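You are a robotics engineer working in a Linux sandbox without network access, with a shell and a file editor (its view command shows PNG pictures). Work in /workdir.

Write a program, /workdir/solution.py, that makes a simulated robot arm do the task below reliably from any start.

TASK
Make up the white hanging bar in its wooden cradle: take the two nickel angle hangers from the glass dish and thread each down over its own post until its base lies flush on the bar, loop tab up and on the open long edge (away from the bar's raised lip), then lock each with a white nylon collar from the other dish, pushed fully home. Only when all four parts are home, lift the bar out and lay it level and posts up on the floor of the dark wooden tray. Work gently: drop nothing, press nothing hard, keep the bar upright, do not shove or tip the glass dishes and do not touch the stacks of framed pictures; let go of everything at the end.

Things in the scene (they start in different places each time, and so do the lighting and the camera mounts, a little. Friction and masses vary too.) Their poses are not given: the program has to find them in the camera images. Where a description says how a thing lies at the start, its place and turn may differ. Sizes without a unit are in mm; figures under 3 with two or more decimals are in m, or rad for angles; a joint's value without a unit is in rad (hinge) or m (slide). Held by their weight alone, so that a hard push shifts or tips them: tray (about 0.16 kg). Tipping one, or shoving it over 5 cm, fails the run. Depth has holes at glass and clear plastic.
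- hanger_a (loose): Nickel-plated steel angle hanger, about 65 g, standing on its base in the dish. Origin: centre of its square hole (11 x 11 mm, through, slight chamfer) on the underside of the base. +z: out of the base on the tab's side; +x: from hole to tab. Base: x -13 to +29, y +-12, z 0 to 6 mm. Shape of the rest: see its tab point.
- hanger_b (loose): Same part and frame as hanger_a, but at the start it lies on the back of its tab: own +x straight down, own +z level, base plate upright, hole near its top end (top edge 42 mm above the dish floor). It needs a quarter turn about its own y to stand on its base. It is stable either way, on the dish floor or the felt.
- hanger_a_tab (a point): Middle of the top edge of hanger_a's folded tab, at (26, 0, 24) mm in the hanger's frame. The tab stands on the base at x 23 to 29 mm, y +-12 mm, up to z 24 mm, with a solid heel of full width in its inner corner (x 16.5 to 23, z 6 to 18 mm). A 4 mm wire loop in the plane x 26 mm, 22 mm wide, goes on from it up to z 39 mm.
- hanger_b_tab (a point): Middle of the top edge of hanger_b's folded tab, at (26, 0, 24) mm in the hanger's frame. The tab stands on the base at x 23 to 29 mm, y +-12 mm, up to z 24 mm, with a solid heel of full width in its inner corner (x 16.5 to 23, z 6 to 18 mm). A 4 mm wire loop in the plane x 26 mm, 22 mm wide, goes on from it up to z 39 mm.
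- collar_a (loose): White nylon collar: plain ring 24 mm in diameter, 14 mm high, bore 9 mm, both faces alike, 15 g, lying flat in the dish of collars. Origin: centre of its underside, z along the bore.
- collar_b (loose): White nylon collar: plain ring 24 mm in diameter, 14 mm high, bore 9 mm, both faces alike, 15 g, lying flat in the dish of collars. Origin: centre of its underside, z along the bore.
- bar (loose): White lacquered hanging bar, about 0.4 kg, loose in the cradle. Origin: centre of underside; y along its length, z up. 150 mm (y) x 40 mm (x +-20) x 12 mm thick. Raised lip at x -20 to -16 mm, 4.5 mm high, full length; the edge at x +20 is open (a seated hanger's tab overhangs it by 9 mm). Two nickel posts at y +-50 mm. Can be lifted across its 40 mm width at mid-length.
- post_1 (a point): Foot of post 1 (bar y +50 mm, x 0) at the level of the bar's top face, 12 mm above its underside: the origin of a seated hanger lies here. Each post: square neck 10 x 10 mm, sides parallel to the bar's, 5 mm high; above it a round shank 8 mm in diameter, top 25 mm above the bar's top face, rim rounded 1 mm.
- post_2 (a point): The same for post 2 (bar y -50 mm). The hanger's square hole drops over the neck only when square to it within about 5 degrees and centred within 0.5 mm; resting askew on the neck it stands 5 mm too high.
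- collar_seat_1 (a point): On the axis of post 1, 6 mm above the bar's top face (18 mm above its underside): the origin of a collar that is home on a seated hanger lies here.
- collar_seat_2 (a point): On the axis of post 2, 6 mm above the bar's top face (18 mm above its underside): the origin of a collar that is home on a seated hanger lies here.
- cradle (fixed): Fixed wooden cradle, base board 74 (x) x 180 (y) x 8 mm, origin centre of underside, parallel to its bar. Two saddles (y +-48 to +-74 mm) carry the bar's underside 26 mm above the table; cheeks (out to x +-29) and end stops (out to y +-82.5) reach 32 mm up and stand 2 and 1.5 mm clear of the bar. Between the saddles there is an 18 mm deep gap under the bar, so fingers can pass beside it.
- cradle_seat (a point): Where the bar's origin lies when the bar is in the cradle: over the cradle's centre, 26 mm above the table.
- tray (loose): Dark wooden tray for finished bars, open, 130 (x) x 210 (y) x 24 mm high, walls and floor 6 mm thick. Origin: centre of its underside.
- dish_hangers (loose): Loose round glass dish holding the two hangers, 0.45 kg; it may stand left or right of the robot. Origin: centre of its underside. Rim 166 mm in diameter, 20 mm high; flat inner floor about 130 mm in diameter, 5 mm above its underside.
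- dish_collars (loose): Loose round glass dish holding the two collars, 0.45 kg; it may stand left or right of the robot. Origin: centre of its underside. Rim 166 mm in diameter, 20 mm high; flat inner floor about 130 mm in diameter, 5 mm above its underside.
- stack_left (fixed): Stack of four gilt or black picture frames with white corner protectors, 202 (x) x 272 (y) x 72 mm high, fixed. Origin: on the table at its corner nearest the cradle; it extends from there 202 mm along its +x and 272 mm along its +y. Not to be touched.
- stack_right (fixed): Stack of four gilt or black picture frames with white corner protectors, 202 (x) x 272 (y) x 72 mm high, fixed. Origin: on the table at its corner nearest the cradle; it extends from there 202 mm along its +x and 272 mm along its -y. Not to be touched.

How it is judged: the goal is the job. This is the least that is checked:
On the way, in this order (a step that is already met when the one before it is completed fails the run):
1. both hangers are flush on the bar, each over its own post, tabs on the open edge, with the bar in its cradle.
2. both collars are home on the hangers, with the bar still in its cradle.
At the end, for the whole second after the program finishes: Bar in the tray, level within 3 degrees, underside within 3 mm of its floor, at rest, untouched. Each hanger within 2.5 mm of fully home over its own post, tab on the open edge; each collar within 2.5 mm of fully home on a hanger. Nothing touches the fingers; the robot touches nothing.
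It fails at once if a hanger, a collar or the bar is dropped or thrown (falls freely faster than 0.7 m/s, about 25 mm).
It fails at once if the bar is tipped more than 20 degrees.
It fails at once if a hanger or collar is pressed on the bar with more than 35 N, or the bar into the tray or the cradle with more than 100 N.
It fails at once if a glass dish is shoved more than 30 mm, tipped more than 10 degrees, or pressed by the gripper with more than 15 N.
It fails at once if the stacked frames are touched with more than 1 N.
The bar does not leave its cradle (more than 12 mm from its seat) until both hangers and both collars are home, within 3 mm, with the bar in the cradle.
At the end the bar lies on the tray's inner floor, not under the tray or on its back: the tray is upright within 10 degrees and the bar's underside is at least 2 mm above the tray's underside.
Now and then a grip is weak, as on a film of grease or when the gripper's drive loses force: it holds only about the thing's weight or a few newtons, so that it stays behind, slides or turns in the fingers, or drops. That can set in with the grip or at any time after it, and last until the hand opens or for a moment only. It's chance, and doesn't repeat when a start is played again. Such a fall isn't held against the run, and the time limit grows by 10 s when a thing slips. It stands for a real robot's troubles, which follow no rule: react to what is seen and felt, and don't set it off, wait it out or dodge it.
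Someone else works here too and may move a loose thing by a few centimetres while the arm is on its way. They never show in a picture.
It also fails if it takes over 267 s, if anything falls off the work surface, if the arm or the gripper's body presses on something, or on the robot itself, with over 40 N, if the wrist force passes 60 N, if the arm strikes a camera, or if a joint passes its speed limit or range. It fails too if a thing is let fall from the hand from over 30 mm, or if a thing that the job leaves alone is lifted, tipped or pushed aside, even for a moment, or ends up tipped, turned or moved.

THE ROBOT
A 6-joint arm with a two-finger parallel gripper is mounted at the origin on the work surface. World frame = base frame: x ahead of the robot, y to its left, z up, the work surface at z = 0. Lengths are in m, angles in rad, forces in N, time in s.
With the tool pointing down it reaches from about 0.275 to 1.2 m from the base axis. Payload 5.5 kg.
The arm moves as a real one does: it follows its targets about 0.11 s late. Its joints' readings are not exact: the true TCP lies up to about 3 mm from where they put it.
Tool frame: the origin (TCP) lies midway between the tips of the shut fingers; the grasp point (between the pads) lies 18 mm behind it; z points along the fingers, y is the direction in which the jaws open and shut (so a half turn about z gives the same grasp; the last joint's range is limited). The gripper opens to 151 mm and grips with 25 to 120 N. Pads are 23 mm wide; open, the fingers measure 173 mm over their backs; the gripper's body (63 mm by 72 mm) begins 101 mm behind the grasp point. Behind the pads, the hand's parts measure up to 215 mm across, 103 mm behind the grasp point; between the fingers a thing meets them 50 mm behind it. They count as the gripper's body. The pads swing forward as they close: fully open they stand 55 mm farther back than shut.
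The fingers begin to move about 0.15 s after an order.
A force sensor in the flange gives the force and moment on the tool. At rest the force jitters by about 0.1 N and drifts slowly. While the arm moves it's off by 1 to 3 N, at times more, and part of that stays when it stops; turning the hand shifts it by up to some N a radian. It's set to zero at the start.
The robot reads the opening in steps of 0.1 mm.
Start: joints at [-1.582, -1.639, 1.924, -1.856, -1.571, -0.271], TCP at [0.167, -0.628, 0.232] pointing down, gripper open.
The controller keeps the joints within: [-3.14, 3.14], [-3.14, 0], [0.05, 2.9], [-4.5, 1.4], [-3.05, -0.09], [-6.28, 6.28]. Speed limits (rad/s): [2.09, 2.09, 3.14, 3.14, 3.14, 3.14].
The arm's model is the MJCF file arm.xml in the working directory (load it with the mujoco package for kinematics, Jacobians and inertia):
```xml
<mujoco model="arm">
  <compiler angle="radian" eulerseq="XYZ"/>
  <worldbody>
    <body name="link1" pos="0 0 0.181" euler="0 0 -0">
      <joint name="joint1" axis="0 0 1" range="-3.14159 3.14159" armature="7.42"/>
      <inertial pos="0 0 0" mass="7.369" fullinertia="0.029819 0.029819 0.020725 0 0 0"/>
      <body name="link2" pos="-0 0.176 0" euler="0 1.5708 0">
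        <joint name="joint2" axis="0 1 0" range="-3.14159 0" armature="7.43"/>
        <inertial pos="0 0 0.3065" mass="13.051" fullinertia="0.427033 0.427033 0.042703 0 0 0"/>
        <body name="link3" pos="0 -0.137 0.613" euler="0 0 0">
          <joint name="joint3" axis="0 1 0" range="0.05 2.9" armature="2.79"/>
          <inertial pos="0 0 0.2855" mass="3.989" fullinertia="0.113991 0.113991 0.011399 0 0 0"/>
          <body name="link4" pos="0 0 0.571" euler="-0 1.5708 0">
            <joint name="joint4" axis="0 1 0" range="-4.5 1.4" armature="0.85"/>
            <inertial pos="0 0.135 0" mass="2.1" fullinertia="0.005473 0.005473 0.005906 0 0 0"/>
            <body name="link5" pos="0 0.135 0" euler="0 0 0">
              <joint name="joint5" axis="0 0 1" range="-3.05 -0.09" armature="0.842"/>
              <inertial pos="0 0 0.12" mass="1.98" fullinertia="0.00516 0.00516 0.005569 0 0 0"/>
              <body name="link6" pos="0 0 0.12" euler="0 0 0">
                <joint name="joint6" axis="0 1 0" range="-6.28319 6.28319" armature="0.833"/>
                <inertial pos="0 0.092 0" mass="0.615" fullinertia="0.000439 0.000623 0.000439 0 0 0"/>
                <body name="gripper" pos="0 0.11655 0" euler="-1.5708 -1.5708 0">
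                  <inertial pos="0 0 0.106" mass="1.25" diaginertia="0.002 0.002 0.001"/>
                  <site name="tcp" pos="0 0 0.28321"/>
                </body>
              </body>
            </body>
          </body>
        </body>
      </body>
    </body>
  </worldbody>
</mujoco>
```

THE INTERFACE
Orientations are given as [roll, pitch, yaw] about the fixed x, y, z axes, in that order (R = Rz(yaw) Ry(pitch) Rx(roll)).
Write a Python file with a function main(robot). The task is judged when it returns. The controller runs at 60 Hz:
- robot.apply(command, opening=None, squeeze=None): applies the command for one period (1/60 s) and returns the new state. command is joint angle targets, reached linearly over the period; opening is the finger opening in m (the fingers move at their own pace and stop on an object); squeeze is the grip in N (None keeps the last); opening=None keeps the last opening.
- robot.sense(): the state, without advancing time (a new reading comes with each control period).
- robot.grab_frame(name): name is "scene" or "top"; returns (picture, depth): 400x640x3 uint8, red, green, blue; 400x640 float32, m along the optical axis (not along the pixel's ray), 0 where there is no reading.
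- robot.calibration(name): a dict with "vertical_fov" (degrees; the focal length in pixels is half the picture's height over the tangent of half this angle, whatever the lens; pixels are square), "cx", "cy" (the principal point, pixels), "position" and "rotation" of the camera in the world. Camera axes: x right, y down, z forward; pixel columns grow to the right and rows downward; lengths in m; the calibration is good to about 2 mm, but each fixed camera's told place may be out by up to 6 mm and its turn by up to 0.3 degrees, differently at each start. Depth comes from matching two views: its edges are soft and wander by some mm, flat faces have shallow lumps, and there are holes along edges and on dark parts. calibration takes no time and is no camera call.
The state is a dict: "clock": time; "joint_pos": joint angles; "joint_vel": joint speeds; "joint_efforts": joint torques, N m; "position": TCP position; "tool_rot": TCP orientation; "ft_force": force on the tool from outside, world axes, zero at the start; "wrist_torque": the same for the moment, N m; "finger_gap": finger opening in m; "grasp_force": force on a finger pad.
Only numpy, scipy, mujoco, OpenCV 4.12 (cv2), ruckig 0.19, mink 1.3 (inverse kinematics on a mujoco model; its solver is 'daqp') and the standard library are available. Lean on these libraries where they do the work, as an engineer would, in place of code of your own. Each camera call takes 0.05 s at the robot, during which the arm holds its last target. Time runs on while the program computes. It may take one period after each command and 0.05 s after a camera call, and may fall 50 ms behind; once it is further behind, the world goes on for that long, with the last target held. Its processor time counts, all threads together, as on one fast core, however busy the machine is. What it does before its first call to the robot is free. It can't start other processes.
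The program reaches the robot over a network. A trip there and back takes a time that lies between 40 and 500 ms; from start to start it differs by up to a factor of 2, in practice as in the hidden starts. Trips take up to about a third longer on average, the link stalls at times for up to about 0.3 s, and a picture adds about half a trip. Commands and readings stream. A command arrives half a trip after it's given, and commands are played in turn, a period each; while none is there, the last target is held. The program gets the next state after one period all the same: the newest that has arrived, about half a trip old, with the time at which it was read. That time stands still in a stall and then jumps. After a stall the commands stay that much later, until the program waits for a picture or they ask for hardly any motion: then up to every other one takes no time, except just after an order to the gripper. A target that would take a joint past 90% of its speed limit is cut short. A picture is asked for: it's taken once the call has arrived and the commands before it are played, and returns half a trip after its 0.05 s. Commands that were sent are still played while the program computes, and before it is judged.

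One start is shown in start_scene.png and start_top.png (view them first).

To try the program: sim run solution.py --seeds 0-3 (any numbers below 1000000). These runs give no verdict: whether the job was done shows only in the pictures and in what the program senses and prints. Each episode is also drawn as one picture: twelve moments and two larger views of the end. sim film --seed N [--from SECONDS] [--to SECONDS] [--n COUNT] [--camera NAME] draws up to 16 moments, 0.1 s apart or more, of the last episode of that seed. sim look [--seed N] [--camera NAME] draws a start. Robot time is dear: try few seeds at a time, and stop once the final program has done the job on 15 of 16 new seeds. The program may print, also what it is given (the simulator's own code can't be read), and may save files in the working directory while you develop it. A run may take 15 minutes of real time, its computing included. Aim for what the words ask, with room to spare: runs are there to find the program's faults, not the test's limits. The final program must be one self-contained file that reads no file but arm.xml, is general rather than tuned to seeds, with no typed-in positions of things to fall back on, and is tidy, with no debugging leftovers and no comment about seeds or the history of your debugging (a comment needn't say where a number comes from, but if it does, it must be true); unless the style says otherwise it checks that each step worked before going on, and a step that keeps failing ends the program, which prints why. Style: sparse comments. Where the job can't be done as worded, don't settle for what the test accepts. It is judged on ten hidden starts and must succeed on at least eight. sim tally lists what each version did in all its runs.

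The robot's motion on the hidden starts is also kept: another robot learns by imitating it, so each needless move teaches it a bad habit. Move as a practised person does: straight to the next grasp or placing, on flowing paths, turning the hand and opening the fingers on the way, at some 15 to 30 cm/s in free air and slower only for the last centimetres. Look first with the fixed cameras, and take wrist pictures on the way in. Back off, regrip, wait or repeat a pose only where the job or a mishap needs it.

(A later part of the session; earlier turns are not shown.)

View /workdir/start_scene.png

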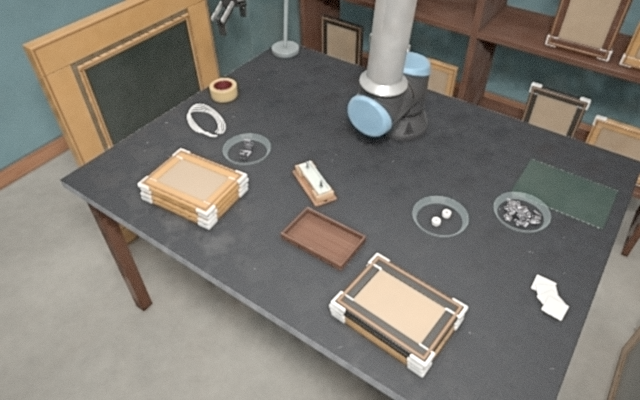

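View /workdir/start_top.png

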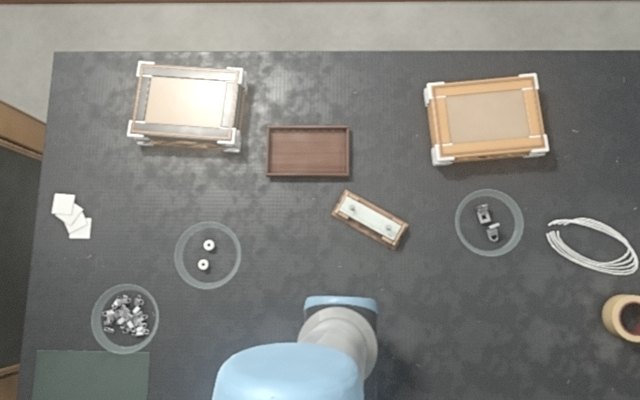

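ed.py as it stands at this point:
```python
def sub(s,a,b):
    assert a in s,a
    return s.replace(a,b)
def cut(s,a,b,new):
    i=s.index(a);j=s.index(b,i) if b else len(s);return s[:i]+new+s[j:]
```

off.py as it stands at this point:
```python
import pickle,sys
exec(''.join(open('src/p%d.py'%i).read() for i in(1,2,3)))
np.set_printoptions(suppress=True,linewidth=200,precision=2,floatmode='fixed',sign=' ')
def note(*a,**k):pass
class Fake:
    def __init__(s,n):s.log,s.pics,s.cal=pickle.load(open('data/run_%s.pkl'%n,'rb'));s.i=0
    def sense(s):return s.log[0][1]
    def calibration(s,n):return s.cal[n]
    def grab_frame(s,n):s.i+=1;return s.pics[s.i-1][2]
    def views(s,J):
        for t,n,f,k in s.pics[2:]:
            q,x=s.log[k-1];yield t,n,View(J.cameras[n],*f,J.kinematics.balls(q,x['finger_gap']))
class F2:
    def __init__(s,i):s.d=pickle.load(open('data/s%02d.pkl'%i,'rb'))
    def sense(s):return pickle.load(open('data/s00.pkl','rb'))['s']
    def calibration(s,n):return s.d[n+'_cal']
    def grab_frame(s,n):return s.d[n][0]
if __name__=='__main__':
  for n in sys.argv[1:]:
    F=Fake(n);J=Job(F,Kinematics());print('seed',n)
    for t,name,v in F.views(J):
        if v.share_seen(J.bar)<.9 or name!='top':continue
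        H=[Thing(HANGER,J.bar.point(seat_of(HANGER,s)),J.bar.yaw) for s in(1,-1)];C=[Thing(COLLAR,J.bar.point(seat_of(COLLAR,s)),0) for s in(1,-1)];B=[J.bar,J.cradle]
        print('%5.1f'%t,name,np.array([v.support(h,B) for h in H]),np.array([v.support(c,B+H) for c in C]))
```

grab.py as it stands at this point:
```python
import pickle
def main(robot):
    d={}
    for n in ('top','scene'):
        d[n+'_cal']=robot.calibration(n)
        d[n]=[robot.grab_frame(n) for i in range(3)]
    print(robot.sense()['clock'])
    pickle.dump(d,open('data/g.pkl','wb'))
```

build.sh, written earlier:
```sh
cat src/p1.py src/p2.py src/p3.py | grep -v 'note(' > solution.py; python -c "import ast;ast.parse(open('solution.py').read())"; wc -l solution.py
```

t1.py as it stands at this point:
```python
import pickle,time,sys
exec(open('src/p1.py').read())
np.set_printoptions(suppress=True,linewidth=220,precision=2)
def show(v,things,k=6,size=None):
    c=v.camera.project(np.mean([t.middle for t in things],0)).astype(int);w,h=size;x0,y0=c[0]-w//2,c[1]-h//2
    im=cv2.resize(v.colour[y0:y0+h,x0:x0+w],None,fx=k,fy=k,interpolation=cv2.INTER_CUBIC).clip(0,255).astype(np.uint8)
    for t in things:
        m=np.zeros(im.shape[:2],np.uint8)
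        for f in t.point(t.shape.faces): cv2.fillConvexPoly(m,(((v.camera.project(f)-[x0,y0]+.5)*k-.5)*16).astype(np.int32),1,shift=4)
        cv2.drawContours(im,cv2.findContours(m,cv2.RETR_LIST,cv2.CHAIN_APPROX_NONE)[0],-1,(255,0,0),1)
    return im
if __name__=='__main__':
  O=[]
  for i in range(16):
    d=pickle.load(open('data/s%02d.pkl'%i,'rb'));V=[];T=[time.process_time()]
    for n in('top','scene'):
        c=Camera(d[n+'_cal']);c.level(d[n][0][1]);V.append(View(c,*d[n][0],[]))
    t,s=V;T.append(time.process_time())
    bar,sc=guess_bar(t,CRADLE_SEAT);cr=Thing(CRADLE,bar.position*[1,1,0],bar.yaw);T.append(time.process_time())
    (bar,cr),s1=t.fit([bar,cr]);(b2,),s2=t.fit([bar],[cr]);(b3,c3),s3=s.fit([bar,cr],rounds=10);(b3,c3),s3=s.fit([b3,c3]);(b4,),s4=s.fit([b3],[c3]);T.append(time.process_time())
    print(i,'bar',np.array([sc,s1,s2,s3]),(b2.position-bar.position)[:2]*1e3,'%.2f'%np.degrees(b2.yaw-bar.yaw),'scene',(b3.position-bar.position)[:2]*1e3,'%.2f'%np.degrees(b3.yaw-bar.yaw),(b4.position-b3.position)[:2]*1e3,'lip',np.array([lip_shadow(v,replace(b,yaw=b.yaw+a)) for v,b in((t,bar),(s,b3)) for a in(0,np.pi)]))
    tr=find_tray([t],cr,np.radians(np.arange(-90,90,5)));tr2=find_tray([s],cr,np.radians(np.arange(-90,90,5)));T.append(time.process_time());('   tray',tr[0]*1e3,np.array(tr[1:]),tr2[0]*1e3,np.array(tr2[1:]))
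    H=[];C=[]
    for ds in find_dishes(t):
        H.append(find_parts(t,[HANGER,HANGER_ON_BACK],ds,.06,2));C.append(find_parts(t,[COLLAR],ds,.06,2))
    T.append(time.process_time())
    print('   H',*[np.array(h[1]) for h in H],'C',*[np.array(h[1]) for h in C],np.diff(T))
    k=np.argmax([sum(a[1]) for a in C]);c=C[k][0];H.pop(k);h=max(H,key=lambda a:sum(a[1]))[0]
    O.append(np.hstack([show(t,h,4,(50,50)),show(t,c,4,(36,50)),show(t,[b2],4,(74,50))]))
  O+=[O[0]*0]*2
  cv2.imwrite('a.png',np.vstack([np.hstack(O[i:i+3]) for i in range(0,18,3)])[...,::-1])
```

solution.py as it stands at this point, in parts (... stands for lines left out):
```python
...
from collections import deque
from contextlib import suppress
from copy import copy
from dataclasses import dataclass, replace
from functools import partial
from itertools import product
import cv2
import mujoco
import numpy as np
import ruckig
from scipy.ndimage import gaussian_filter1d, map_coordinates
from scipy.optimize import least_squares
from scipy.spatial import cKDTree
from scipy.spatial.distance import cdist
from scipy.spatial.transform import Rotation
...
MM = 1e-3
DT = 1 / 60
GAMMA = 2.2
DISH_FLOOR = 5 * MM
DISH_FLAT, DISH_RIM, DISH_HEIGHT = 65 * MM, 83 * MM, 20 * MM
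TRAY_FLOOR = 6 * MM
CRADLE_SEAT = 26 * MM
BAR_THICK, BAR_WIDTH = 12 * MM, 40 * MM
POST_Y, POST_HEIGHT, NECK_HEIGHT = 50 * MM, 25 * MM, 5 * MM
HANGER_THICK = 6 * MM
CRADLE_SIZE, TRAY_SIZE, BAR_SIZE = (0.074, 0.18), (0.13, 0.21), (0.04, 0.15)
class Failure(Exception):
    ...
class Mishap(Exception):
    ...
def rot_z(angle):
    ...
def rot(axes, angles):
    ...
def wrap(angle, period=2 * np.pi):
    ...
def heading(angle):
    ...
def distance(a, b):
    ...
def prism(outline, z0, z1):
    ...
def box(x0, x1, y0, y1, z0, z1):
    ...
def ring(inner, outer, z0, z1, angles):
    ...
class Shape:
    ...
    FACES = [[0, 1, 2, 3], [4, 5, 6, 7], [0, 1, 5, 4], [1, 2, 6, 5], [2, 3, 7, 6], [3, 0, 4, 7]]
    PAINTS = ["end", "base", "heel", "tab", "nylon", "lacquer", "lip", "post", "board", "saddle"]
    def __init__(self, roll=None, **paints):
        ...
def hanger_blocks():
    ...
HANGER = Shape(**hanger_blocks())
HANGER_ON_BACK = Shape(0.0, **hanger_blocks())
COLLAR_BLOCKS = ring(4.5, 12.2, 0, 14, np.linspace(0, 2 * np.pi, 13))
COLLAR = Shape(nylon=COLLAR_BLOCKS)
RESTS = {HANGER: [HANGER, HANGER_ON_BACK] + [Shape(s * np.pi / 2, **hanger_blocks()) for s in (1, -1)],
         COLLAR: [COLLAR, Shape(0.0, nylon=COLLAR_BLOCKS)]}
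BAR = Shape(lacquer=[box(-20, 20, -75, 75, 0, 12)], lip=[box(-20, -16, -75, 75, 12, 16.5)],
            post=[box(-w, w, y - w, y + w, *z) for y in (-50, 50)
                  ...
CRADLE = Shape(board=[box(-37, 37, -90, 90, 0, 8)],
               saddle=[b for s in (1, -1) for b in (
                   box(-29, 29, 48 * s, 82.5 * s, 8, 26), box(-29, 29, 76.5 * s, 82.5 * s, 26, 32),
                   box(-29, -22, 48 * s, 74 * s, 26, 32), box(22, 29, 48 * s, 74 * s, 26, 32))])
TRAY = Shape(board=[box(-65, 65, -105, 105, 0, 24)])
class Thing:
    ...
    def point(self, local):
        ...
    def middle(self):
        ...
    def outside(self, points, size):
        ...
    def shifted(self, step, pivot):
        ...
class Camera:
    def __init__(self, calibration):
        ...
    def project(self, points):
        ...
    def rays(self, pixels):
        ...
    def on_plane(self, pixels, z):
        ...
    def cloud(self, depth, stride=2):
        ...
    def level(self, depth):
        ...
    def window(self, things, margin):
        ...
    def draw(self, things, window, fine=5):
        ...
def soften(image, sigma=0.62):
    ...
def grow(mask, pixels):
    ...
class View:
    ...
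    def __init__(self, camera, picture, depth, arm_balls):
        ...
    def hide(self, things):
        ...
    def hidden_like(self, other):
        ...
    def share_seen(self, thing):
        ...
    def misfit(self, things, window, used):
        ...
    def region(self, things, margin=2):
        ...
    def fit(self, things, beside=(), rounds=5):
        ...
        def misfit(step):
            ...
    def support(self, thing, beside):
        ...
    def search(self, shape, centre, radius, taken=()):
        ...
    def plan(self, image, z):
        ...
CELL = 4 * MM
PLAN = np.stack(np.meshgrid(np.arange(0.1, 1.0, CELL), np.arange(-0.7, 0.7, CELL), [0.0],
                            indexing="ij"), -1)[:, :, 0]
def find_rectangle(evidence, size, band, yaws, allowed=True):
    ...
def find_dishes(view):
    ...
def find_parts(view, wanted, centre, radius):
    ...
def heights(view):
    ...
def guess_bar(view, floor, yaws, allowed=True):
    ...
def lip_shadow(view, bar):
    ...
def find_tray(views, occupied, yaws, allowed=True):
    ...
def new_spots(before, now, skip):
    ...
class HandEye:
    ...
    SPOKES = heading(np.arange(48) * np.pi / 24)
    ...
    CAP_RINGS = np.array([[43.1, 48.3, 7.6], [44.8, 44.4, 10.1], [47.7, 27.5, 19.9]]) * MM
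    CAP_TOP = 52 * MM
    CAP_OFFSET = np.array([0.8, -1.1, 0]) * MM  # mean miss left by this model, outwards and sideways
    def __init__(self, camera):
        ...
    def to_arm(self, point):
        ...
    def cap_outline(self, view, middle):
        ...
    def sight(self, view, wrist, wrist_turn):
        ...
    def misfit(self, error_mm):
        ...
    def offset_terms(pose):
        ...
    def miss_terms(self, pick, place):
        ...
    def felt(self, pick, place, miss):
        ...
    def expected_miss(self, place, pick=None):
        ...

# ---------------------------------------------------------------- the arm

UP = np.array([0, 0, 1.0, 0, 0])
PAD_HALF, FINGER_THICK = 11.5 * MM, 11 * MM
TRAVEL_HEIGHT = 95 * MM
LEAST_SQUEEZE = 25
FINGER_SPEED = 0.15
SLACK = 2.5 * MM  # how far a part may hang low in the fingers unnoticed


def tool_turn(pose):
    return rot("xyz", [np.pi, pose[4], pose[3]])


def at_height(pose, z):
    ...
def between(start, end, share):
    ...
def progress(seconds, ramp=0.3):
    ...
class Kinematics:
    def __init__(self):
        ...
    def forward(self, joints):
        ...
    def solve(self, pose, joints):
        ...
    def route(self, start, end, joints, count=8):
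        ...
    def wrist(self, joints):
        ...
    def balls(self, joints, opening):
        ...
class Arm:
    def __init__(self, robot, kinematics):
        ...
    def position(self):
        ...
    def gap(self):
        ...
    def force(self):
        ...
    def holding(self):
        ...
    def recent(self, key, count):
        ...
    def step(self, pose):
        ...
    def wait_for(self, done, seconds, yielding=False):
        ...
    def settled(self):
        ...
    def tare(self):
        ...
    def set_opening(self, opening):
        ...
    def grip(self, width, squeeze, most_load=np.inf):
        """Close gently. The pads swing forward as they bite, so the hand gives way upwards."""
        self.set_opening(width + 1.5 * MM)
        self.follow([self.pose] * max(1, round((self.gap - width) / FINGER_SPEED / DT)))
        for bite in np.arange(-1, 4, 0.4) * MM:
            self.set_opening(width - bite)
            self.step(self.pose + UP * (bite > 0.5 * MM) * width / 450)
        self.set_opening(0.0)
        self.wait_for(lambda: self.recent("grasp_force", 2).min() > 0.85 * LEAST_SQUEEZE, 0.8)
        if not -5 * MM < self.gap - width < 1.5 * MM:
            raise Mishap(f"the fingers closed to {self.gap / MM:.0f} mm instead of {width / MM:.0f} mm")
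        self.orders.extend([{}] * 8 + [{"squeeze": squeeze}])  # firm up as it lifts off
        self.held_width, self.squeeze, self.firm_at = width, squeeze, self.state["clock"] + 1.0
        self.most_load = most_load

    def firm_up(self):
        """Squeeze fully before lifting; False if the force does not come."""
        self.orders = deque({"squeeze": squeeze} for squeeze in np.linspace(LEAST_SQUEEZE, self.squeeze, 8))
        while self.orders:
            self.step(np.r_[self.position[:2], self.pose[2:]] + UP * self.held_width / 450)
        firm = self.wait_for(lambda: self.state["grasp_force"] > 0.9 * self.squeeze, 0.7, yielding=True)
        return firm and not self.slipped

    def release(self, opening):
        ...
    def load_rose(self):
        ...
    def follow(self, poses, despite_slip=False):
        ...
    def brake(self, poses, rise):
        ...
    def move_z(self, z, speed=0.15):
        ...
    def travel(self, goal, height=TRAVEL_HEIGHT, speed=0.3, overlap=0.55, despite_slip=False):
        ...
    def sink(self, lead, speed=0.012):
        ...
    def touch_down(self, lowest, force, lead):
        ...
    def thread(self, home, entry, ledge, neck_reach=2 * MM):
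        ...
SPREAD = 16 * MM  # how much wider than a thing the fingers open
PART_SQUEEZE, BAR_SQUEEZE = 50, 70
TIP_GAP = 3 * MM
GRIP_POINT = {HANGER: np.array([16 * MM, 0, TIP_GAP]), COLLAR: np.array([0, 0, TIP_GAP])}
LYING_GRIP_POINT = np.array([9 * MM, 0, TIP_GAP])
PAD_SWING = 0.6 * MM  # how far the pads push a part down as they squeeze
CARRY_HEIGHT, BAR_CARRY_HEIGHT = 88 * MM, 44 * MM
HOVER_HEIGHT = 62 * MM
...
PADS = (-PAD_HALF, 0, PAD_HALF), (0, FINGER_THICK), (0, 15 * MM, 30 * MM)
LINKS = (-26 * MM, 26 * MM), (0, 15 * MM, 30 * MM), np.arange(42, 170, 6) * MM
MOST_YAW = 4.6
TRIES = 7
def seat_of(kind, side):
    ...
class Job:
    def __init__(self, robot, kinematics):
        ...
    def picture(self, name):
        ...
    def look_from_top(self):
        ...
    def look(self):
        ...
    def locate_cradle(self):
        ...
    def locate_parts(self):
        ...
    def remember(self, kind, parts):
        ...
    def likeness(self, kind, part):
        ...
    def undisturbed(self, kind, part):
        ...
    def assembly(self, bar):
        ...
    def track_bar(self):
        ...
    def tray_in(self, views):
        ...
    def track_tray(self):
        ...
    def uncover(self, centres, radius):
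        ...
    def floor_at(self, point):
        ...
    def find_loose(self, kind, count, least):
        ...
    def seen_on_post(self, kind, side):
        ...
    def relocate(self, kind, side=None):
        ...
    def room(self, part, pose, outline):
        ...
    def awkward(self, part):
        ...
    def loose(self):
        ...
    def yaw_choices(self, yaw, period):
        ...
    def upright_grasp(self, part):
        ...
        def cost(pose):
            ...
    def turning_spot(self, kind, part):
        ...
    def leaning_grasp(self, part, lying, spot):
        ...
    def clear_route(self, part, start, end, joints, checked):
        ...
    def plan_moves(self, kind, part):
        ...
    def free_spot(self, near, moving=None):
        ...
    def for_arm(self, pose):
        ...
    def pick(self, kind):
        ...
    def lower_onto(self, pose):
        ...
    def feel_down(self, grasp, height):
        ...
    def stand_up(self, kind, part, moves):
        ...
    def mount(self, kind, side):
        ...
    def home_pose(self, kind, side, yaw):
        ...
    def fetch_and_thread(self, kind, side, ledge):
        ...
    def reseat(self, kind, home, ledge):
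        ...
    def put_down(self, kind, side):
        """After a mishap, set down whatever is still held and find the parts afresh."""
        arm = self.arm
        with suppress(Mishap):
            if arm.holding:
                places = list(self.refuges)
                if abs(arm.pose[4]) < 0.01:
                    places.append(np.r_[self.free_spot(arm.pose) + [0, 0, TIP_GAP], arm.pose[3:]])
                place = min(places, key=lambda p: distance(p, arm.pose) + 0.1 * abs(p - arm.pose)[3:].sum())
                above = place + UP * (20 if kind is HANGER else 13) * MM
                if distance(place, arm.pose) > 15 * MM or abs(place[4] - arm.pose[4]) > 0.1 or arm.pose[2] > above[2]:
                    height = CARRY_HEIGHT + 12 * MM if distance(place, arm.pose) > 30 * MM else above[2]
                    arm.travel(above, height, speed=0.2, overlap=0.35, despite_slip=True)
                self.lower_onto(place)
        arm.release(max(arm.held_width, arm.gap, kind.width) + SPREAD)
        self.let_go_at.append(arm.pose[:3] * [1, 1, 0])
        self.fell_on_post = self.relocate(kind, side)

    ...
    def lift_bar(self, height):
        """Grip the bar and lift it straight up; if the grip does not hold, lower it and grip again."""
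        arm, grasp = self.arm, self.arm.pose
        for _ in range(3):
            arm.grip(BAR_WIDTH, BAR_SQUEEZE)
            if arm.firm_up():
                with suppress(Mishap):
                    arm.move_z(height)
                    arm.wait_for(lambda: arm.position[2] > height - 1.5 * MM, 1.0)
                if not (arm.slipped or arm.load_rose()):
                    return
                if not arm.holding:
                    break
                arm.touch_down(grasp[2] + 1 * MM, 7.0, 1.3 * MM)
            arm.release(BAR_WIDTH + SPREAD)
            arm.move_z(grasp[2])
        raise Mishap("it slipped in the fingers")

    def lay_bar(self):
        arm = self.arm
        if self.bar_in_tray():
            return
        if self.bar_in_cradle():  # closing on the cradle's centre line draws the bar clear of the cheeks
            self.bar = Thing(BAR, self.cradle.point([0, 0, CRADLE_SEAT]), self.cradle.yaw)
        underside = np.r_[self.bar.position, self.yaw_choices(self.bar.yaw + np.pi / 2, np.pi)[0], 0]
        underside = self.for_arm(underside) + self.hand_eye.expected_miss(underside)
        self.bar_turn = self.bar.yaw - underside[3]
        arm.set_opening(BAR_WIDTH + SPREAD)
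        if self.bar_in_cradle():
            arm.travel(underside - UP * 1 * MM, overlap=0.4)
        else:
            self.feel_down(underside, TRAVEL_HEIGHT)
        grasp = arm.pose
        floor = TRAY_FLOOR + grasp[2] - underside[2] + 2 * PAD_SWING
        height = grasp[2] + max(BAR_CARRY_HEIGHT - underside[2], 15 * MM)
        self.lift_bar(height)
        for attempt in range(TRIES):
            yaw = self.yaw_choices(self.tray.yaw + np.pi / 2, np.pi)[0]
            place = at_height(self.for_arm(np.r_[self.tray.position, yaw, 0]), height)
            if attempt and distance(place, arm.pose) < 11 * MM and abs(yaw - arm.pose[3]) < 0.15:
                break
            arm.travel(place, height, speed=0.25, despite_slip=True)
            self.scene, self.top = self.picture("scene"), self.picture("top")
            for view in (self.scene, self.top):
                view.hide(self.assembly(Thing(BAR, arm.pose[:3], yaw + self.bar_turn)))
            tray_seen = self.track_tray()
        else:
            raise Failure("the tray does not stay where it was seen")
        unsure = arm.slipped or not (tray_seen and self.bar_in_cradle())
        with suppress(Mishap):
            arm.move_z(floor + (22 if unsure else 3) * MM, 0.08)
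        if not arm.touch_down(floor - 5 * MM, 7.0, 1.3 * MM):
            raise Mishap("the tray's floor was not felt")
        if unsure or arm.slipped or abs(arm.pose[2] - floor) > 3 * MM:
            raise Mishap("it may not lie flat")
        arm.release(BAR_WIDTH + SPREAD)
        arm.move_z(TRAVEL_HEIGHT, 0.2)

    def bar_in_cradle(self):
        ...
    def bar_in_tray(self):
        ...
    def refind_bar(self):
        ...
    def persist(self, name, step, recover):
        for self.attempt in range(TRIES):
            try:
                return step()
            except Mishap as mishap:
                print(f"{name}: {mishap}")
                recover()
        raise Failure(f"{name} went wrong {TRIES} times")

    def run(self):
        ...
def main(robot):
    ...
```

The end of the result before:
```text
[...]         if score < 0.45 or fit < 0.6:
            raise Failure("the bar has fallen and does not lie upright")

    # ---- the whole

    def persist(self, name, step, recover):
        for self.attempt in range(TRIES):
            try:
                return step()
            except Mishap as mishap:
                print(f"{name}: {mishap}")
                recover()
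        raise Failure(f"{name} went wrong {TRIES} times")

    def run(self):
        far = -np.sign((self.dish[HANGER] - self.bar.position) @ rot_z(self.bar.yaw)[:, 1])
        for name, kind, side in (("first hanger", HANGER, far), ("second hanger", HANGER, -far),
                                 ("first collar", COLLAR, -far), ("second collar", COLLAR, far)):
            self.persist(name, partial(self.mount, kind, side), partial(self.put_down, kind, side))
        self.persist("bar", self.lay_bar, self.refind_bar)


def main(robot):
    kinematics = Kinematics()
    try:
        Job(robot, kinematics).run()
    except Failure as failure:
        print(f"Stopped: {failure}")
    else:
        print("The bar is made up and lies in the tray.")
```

```bash
cd /workdir; python - <<'E'
from ed import *
s=open('src/p3.py').read()
s=sub(s,"        for self.attempt in range(TRIES):\n","        for attempt in range(TRIES):\n            self.attempt = attempt\n")
s=sub(s,"        with suppress(Mishap):\n            arm.move_z(floor","        with suppress(Mishap):  # after a slip, the rest of the way is felt\n            arm.move_z(floor")
open('src/p3.py','w').write(s)
s=open('src/p2.py').read()
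s=s.replace("width / 450","width * BITE_RISE")
s=sub(s,"FINGER_SPEED = 0.15\n","FINGER_SPEED = 0.15\nBITE_RISE = 1 / 450  # rise per period while the pads bite, as a share of the width held\n")
open('src/p2.py','w').write(s)
E
bash build.sh; cat > t6.py <<'E'
from off import *
for n in (13,15,16):
    F=Fake(n);J=Job(F,Kinematics());V=list(F.views(J));J.scene,J.top=[v for t,_,v in V[-2:]]
    print(n,[J.likeness(k,p) for k in J.parts for p in J.parts[k]])
E
python t6.py; sim run solution.py --seeds 100-107 | sed 's/(forces smoothed.*limit)//'
```

```text
1407 solution.py
13 [np.float64(-0.0835659437911528), np.float64(0.09231907700662899), None, None]
15 [np.float64(-0.17991278762334817), np.float64(-0.2766306885711619), np.float64(0.17573810036886592), np.float64(0.1880063731797301)]
16 [np.float64(0.1267320353139453), np.float64(0.23707227115513055), np.float64(0.12174087210811892), np.float64(0.12284930100214977)]
seed 100: ran (100.67 s, 3.77 s of it while the program computed)
  peaks : {'wrist_N': 14.01, 'joint_speed': 0.63}
  printed:
    first hanger: it slipped in the fingers
    first hanger: it slipped in the fingers
    first hanger: it slipped in the fingers
    The bar is made up and lies in the tray.
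seed 101: ran (73.39 s, 1.42 s of it while the program computed)
  peaks : {'wrist_N': 15.22, 'joint_speed': 0.63}
  printed:
    second hanger: it slipped in the fingers
    The bar is made up and lies in the tray.
seed 102: ran (78.99 s, 1.9 s of it while the program computed)
  peaks : {'wrist_N': 13.69, 'joint_speed': 0.63}; upsets: ['tray was moved 26 mm at 3.7 s']
  printed:
    second collar: it slipped in the fingers
    bar: it may not lie flat
    The bar is made up and lies in the tray.
seed 103: ran (74.3 s, 1.3 s of it while the program computed)
  peaks : {'wrist_N': 16.37, 'joint_speed': 0.63}; upsets: ['tray was moved 18 mm at 6.8 s']
  printed:
    second collar: it slipped in the fingers
    The bar is made up and lies in the tray.
seed 104: ran (77.15 s, 1.42 s of it while the program computed)
  peaks : {'wrist_N': 14.1, 'joint_speed': 0.63}
  printed:
    second collar: it slipped in the fingers
    bar: it may not lie flat
    The bar is made up and lies in the tray.
seed 105: ran (65.89 s, 1.59 s of it while the program computed)
  peaks : {'wrist_N': 13.07, 'joint_speed': 0.63}; upsets: ['tray was moved 29 mm at 3.8 s']
  printed:
    first hanger: it slipped in the fingers
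    The bar is made up and lies in the tray.
seed 106: ran (86.08 s, 2.92 s of it while the program computed)
  peaks : {'wrist_N': 16.22, 'joint_speed': 0.63}
  printed:
    first hanger: it slipped in the fingers
    first hanger: it slipped in the fingers
    The bar is made up and lies in the tray.
seed 107: ran (29.22 s, 2.25 s of it while the program computed)
  peaks : {'wrist_N': 13.73, 'joint_speed': 0.63}
  printed:
    first hanger: it slipped in the fingers
    Stopped: there is no room to turn a part upright
seed 100 drawn, picture: /workdir/pics/film_64_100.png
seed 101 drawn, picture: /workdir/pics/film_64_101.png
seed 102 drawn, picture: /workdir/pics/film_64_102.png
seed 103 drawn, picture: /workdir/pics/film_64_103.png
seed 104 drawn, picture: /workdir/pics/film_64_104.png
seed 105 drawn, picture: /workdir/pics/film_64_105.png
seed 106 drawn, picture: /workdir/pics/film_64_106.png
seed 107 drawn, picture: /workdir/pics/film_64_107.png
8 run
```

View /workdir/pics/film_64_107.png

```bash
cd /workdir; sim film --seed 107 --from 15 --to 29 --n 4 --camera top; sim run grab.py --seeds 107 >/dev/null; mv data/g.pkl data/s107.pkl; cat > t7.py <<'E'
from off import *
J=Job(F2(107),Kinematics());B=J.parts[HANGER][1];print(J.dish[HANGER]*1e3,[(p.position*1e3,p.yaw) for p in J.parts[HANGER]],J.bar.position*1e3,J.tray.position*1e3)
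for y in(0,np.pi,-np.pi):
  p=np.r_[J.bar.position+[0,0,.015],J.bar.yaw+y,0];J.arm.joints=J.kinematics.route(J.arm.pose,p,J.arm.joints)[-1];J.arm.pose=p;J.parts[HANGER]=[B]
  try:print(J.plan_moves(HANGER,B))
  except Failure as e:print(e)
E
python t7.py
```

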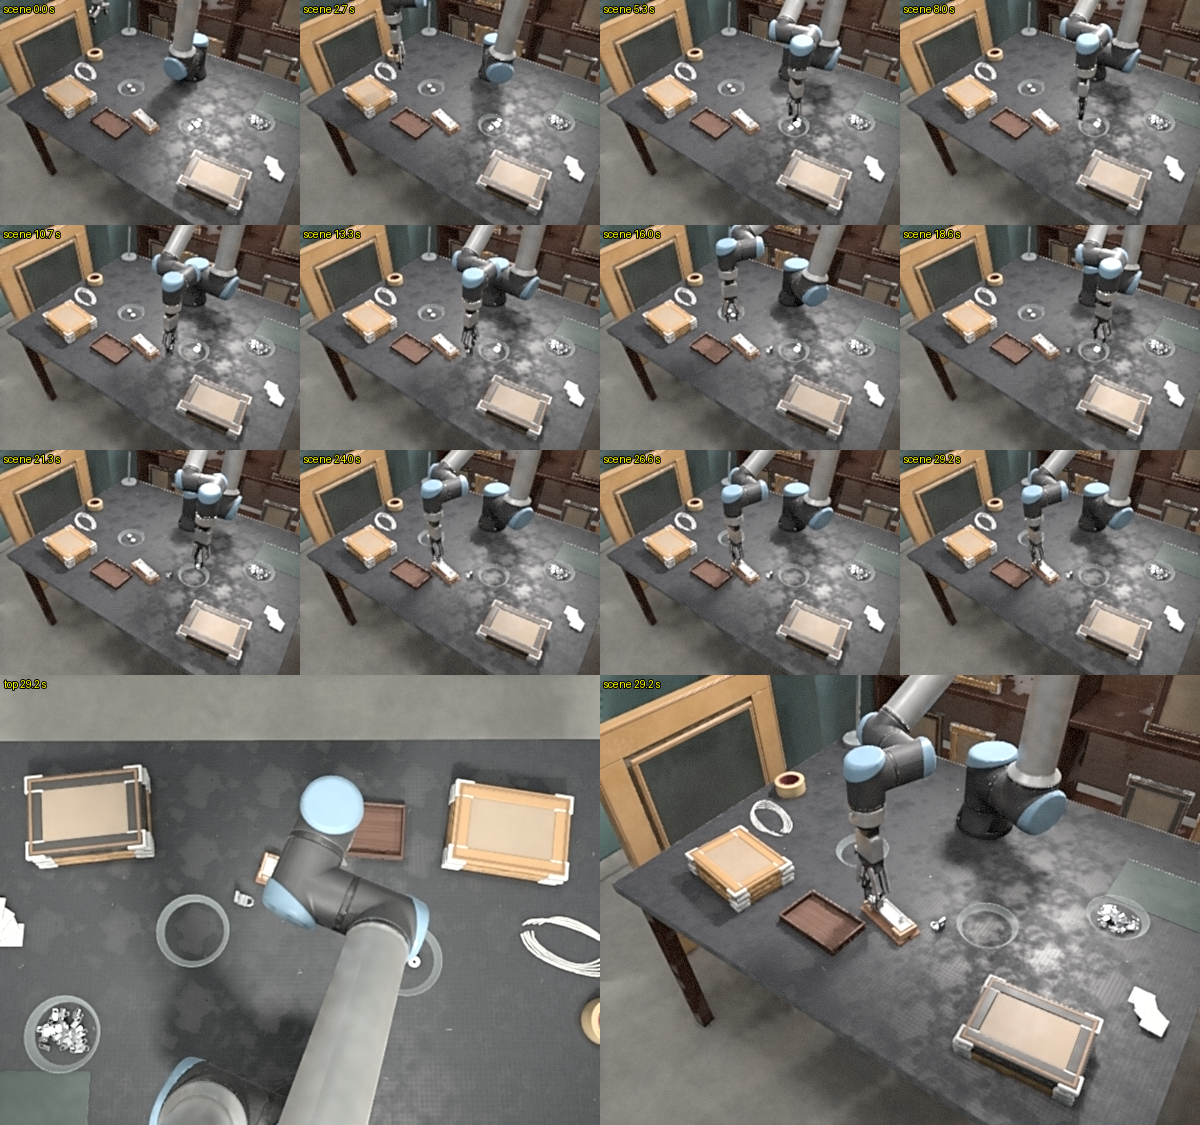

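```text
picture: /workdir/pics/part_6_107.png
[ 424.00  240.00    5.00] [(array([ 408.09,  251.03,    5.00]), np.float64(3.0785267525296707)), (array([ 434.17,  242.49,    5.00]), np.float64(5.788668675679471))] [ 548.13    5.03   26.00] [ 664.00 -144.00    0.00]
[(array([ 0.44,  0.24,  0.01, -0.49,  0.52]), array([ 0.44,  0.23,  0.02, -0.49, -1.05]))]
[(array([ 0.44,  0.24,  0.01,  2.65, -0.52]), array([ 0.44,  0.23,  0.02,  2.65,  1.05]))]
[(array([ 0.44,  0.24,  0.01, -3.64, -0.52]), array([ 0.44,  0.23,  0.02, -3.64,  1.05]))]
```

```bash
cd /workdir; for s in 100 101 105 106 30 31 32 33 34 35 36 37; do sim run grab.py --seeds $s >/dev/null; mv data/g.pkl data/s$s.pkl; done; cat > t8.py <<'E'
from off import *
from multiprocessing import Pool
def f(i):
    F=F2(i);J=Job(F,Kinematics());o='%3d'%i
    for fr in F.d['top'][:3]:
        v=View(J.top.camera,*fr,[]);R=[find_parts(v,w,J.dish[HANGER],.057) for w in([[HANGER],[HANGER_ON_BACK]],[[HANGER_ON_BACK],[HANGER]])]
        R[1]=R[1][::-1];same=all(distance(a.position,b.position)<.002 for (a,_),(b,_) in zip(*R)) and len(R[0])==len(R[1])
        o+=' | '+' '.join('%.2f(%.1f)'%(s,p.yaw%6.283) for r in R[:2-same] for p,s in r)
    return o
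print(*Pool(4).map(f,list(range(16))+[30,31,32,33,34,35,36,37,100,101,105,106,107]),sep='\n')
E
export OMP_NUM_THREADS=1 OPENBLAS_NUM_THREADS=1; python t8.py
```

```text
  0 | 0.89(5.0) 0.87(2.0) | 0.89(5.0) 0.87(2.0) | 0.89(5.0) 0.87(2.0)
  1 | 0.91(4.7) 0.89(0.8) | 0.92(4.7) 0.90(0.8) | 0.92(4.7) 0.90(0.8)
  2 | 0.90(5.1) 0.88(1.8) | 0.90(5.1) 0.88(1.8) | 0.90(5.1) 0.88(1.8)
  3 | 0.92(2.2) 0.87(4.6) | 0.92(2.2) 0.87(4.6) | 0.92(2.3) 0.87(4.6)
  4 | 0.92(5.3) 0.89(2.1) | 0.92(5.3) 0.89(2.1) | 0.92(5.3) 0.89(2.1)
  5 | 0.91(0.5) 0.92(3.7) | 0.91(0.5) 0.91(3.7) | 0.91(0.5) 0.92(3.7)
  6 | 0.84(0.8) 0.91(3.3) | 0.84(0.8) 0.91(3.3) | 0.84(0.8) 0.91(3.3)
  7 | 0.85(5.9) 0.85(3.3) | 0.85(5.9) 0.85(3.3) | 0.85(5.9) 0.85(3.3)
  8 | 0.93(2.9) 0.92(0.3) | 0.93(2.9) 0.92(0.3) | 0.93(2.9) 0.92(0.3)
  9 | 0.94(3.7) 0.89(0.7) | 0.94(3.7) 0.89(0.7) | 0.94(3.7) 0.89(0.7)
 10 | 0.85(5.9) 0.90(2.6) | 0.85(5.9) 0.90(2.6) | 0.85(5.9) 0.90(2.6)
 11 | 0.92(4.8) 0.88(2.1) | 0.92(4.8) 0.89(2.1) | 0.92(4.8) 0.89(2.1)
 12 | 0.83(5.6) 0.86(2.8) | 0.83(5.6) 0.86(2.8) | 0.83(5.6) 0.86(2.8)
 13 | 0.92(0.6) 0.89(3.9) | 0.92(0.6) 0.89(3.9) | 0.92(0.6) 0.88(3.9)
 14 | 0.94(3.8) 0.92(0.2) | 0.94(3.8) 0.92(0.2) | 0.94(3.8) 0.92(0.2)
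 15 | 0.90(5.5) 0.92(2.0) | 0.90(5.5) 0.91(2.0) | 0.89(5.5) 0.92(2.0)
 30 | 0.88(1.9) 0.90(4.8) | 0.88(1.9) 0.90(4.8) | 0.88(1.9) 0.90(4.8)
 31 | 0.93(1.4) 0.85(4.5) | 0.93(1.4) 0.86(4.5) | 0.93(1.3) 0.86(4.5)
 32 | 0.86(1.0) 0.87(3.5) | 0.86(1.0) 0.87(3.5) | 0.85(1.0) 0.87(3.5)
 33 | 0.88(0.5) 0.87(3.0) | 0.87(0.5) 0.87(3.0) | 0.87(0.5) 0.87(3.0)
 34 | 0.89(2.3) 0.89(5.7) | 0.89(2.3) 0.89(5.7) | 0.88(2.3) 0.89(5.7)
 35 | 0.82(4.3) 0.81(0.6) | 0.81(4.3) 0.81(0.6) | 0.81(4.3) 0.82(0.6)
 36 | 0.84(0.6) 0.81(3.4) | 0.83(0.6) 0.82(3.4) | 0.84(0.7) 0.82(3.4)
 37 | 0.92(3.1) 0.91(0.1) | 0.92(3.1) 0.91(0.1) | 0.92(3.1) 0.91(0.1)
100 | 0.91(5.5) 0.82(2.0) | 0.91(5.5) 0.83(2.0) | 0.91(5.5) 0.83(2.0)
101 | 0.93(2.6) 0.93(5.9) | 0.93(2.6) 0.93(5.9) | 0.93(2.6) 0.93(5.9)
105 | 0.86(1.6) 0.91(4.7) | 0.85(1.6) 0.91(4.7) | 0.85(1.5) 0.91(4.7)
106 | 0.89(1.0) 0.85(4.8) | 0.90(1.0) 0.85(4.8) | 0.90(1.0) 0.85(4.8)
107 | 0.87(3.1) 0.87(5.8) | 0.88(3.1) 0.87(5.8) | 0.88(3.1) 0.87(5.8)
```

```bash
cd /workdir; sim film --seed 107 --from 16.3 --to 16.4 --n 1 --camera top; sim film --seed 107 --from 5.4 --to 5.5 --n 1; sim film --seed 107 --from 24 --to 24.1 --n 1;  cat > t9.py <<'E'
from off import *
exec(open('t1.py').read().split("if __name__")[0].split("precision=2)")[1])
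J=Job(F2(107),Kinematics())
a=show(J.top,J.parts[HANGER],8,(60,60))[...,::-1]
r=lambda i,y,x:cv2.resize(cv2.imread('pics/part_%d_107.png'%i)[y:y+120,x:x+120],None,fx=4,fy=4,interpolation=2)
cv2.imwrite('a.png',np.hstack([a,r(7,185,150),r(8,190,330),r(9,180,220)]))
E
python t9.py
```

View /workdir/a.png

```text
picture: /workdir/pics/part_7_107.png
picture: /workdir/pics/part_8_107.png
picture: /workdir/pics/part_9_107.png
```

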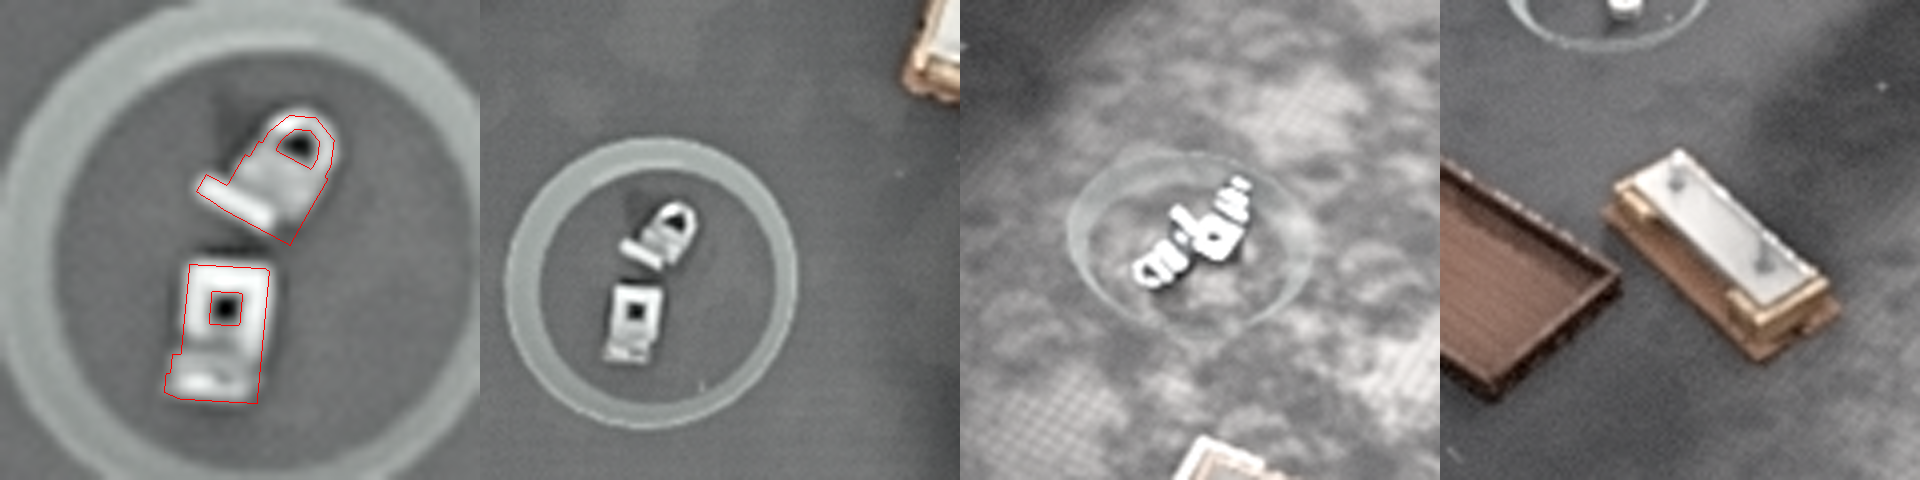

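```bash
cd /workdir; cat > t8.py <<'E'
from off import *
from multiprocessing import Pool
def f(i):
    F=F2(i);J=Job(F,Kinematics());o='%3d'%i;v=J.top
    for k,p in enumerate(J.parts[HANGER]):
        o+=' |'
        for sh in RESTS[HANGER]:
            m,g=v.search(sh,p.middle*[1,1,0]+[0,0,.005],.012);o+='  %.2f/%.2f'%(m,v.fit([g])[1])
    return o
print(*Pool(4).map(f,list(range(16))+[30,31,32,33,34,35,36,37,100,101,105,106,107]),sep='\n')
E
export OMP_NUM_THREADS=1 OPENBLAS_NUM_THREADS=1; python t8.py
```

```text
  0 |  0.88/0.89  0.77/0.68  0.63/0.58  0.65/0.81 |  0.78/0.77  0.83/0.87  0.64/0.56  0.70/0.69
  1 |  0.93/0.92  0.73/0.73  0.55/0.67  0.54/0.76 |  0.73/0.79  0.86/0.89  0.60/0.70  0.59/0.73
  2 |  0.88/0.90  0.70/0.65  0.60/0.64  0.62/0.69 |  0.77/0.80  0.88/0.89  0.64/0.71  0.65/0.75
  3 |  0.87/0.92  0.72/0.65  0.65/0.69  0.59/0.76 |  0.76/0.81  0.83/0.88  0.60/0.84  0.62/0.71
  4 |  0.85/0.92  0.68/0.65  0.63/0.71  0.65/0.67 |  0.75/0.83  0.86/0.89  0.64/0.70  0.69/0.70
  5 |  0.89/0.91  0.66/0.65  0.60/0.52  0.56/0.55 |  0.78/0.79  0.89/0.92  0.65/0.78  0.66/0.68
  6 |  0.90/0.84  0.77/0.70  0.50/0.59  0.59/0.62 |  0.81/0.84  0.90/0.91  0.58/0.63  0.63/0.71
  7 |  0.83/0.85  0.59/0.63  0.51/0.59  0.52/0.41 |  0.63/0.79  0.67/0.86  0.63/0.57  0.57/0.52
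  8 |  0.89/0.93  0.68/0.70  0.62/0.63  0.56/0.61 |  0.83/0.79  0.91/0.92  0.70/0.74  0.66/0.74
  9 |  0.92/0.94  0.73/0.72  0.62/0.56  0.65/0.69 |  0.81/0.80  0.91/0.89  0.71/0.71  0.68/0.68
 10 |  0.89/0.85  0.75/0.62  0.58/0.57  0.63/0.60 |  0.82/0.77  0.91/0.90  0.63/0.65  0.64/0.62
 11 |  0.90/0.93  0.72/0.69  0.62/0.60  0.70/0.69 |  0.83/0.80  0.86/0.88  0.68/0.64  0.71/0.68
 12 |  0.85/0.81  0.61/0.63  0.51/0.45  0.58/0.69 |  0.68/0.76  0.79/0.86  0.50/0.51  0.54/0.62
 13 |  0.89/0.92  0.68/0.64  0.59/0.68  0.57/0.63 |  0.84/0.78  0.87/0.89  0.67/0.71  0.66/0.67
 14 |  0.90/0.92  0.73/0.69  0.56/0.57  0.63/0.63 |  0.81/0.79  0.91/0.92  0.64/0.68  0.62/0.62
 15 |  0.86/0.90  0.60/0.56  0.61/0.61  0.65/0.56 |  0.76/0.87  0.84/0.92  0.66/0.72  0.67/0.77
 30 |  0.94/0.90  0.79/0.72  0.60/0.74  0.62/0.63 |  0.79/0.79  0.91/0.91  0.61/0.70  0.63/0.63
 31 |  0.88/0.92  0.71/0.65  0.66/0.77  0.64/0.68 |  0.72/0.84  0.78/0.85  0.63/0.65  0.61/0.56
 32 |  0.86/0.85  0.57/0.59  0.61/0.59  0.56/0.46 |  0.75/0.77  0.82/0.87  0.60/0.57  0.61/0.61
 33 |  0.87/0.87  0.66/0.63  0.55/0.60  0.51/0.51 |  0.70/0.78  0.85/0.88  0.55/0.62  0.56/0.65
 34 |  0.91/0.89  0.74/0.70  0.60/0.72  0.53/0.58 |  0.80/0.81  0.90/0.89  0.60/0.66  0.56/0.67
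 35 |  0.82/0.81  0.70/0.69  0.51/0.59  0.52/0.63 |  0.63/0.61  0.77/0.80  0.61/0.58  0.52/0.48
 36 |  0.78/0.81  0.56/0.52  0.55/0.52  0.49/0.62 |  0.68/0.74  0.78/0.79  0.52/0.47  0.55/0.45
 37 |  0.91/0.92  0.69/0.67  0.59/0.70  0.65/0.61 |  0.77/0.80  0.84/0.91  0.68/0.69  0.69/0.74
100 |  0.93/0.91  0.73/0.72  0.57/0.56  0.62/0.61 |  0.74/0.79  0.81/0.83  0.63/0.57  0.66/0.61
101 |  0.85/0.93  0.67/0.64  0.60/0.67  0.63/0.79 |  0.76/0.85  0.89/0.93  0.65/0.65  0.67/0.78
105 |  0.84/0.86  0.62/0.70  0.54/0.56  0.55/0.55 |  0.67/0.79  0.82/0.91  0.52/0.65  0.47/0.60
106 |  0.86/0.89  0.67/0.65  0.60/0.50  0.59/0.56 |  0.69/0.70  0.76/0.85  0.61/0.76  0.64/0.73
107 |  0.79/0.87  0.60/0.55  0.65/0.71  0.63/0.68 |  0.79/0.76  0.83/0.87  0.67/0.61  0.63/0.57
```

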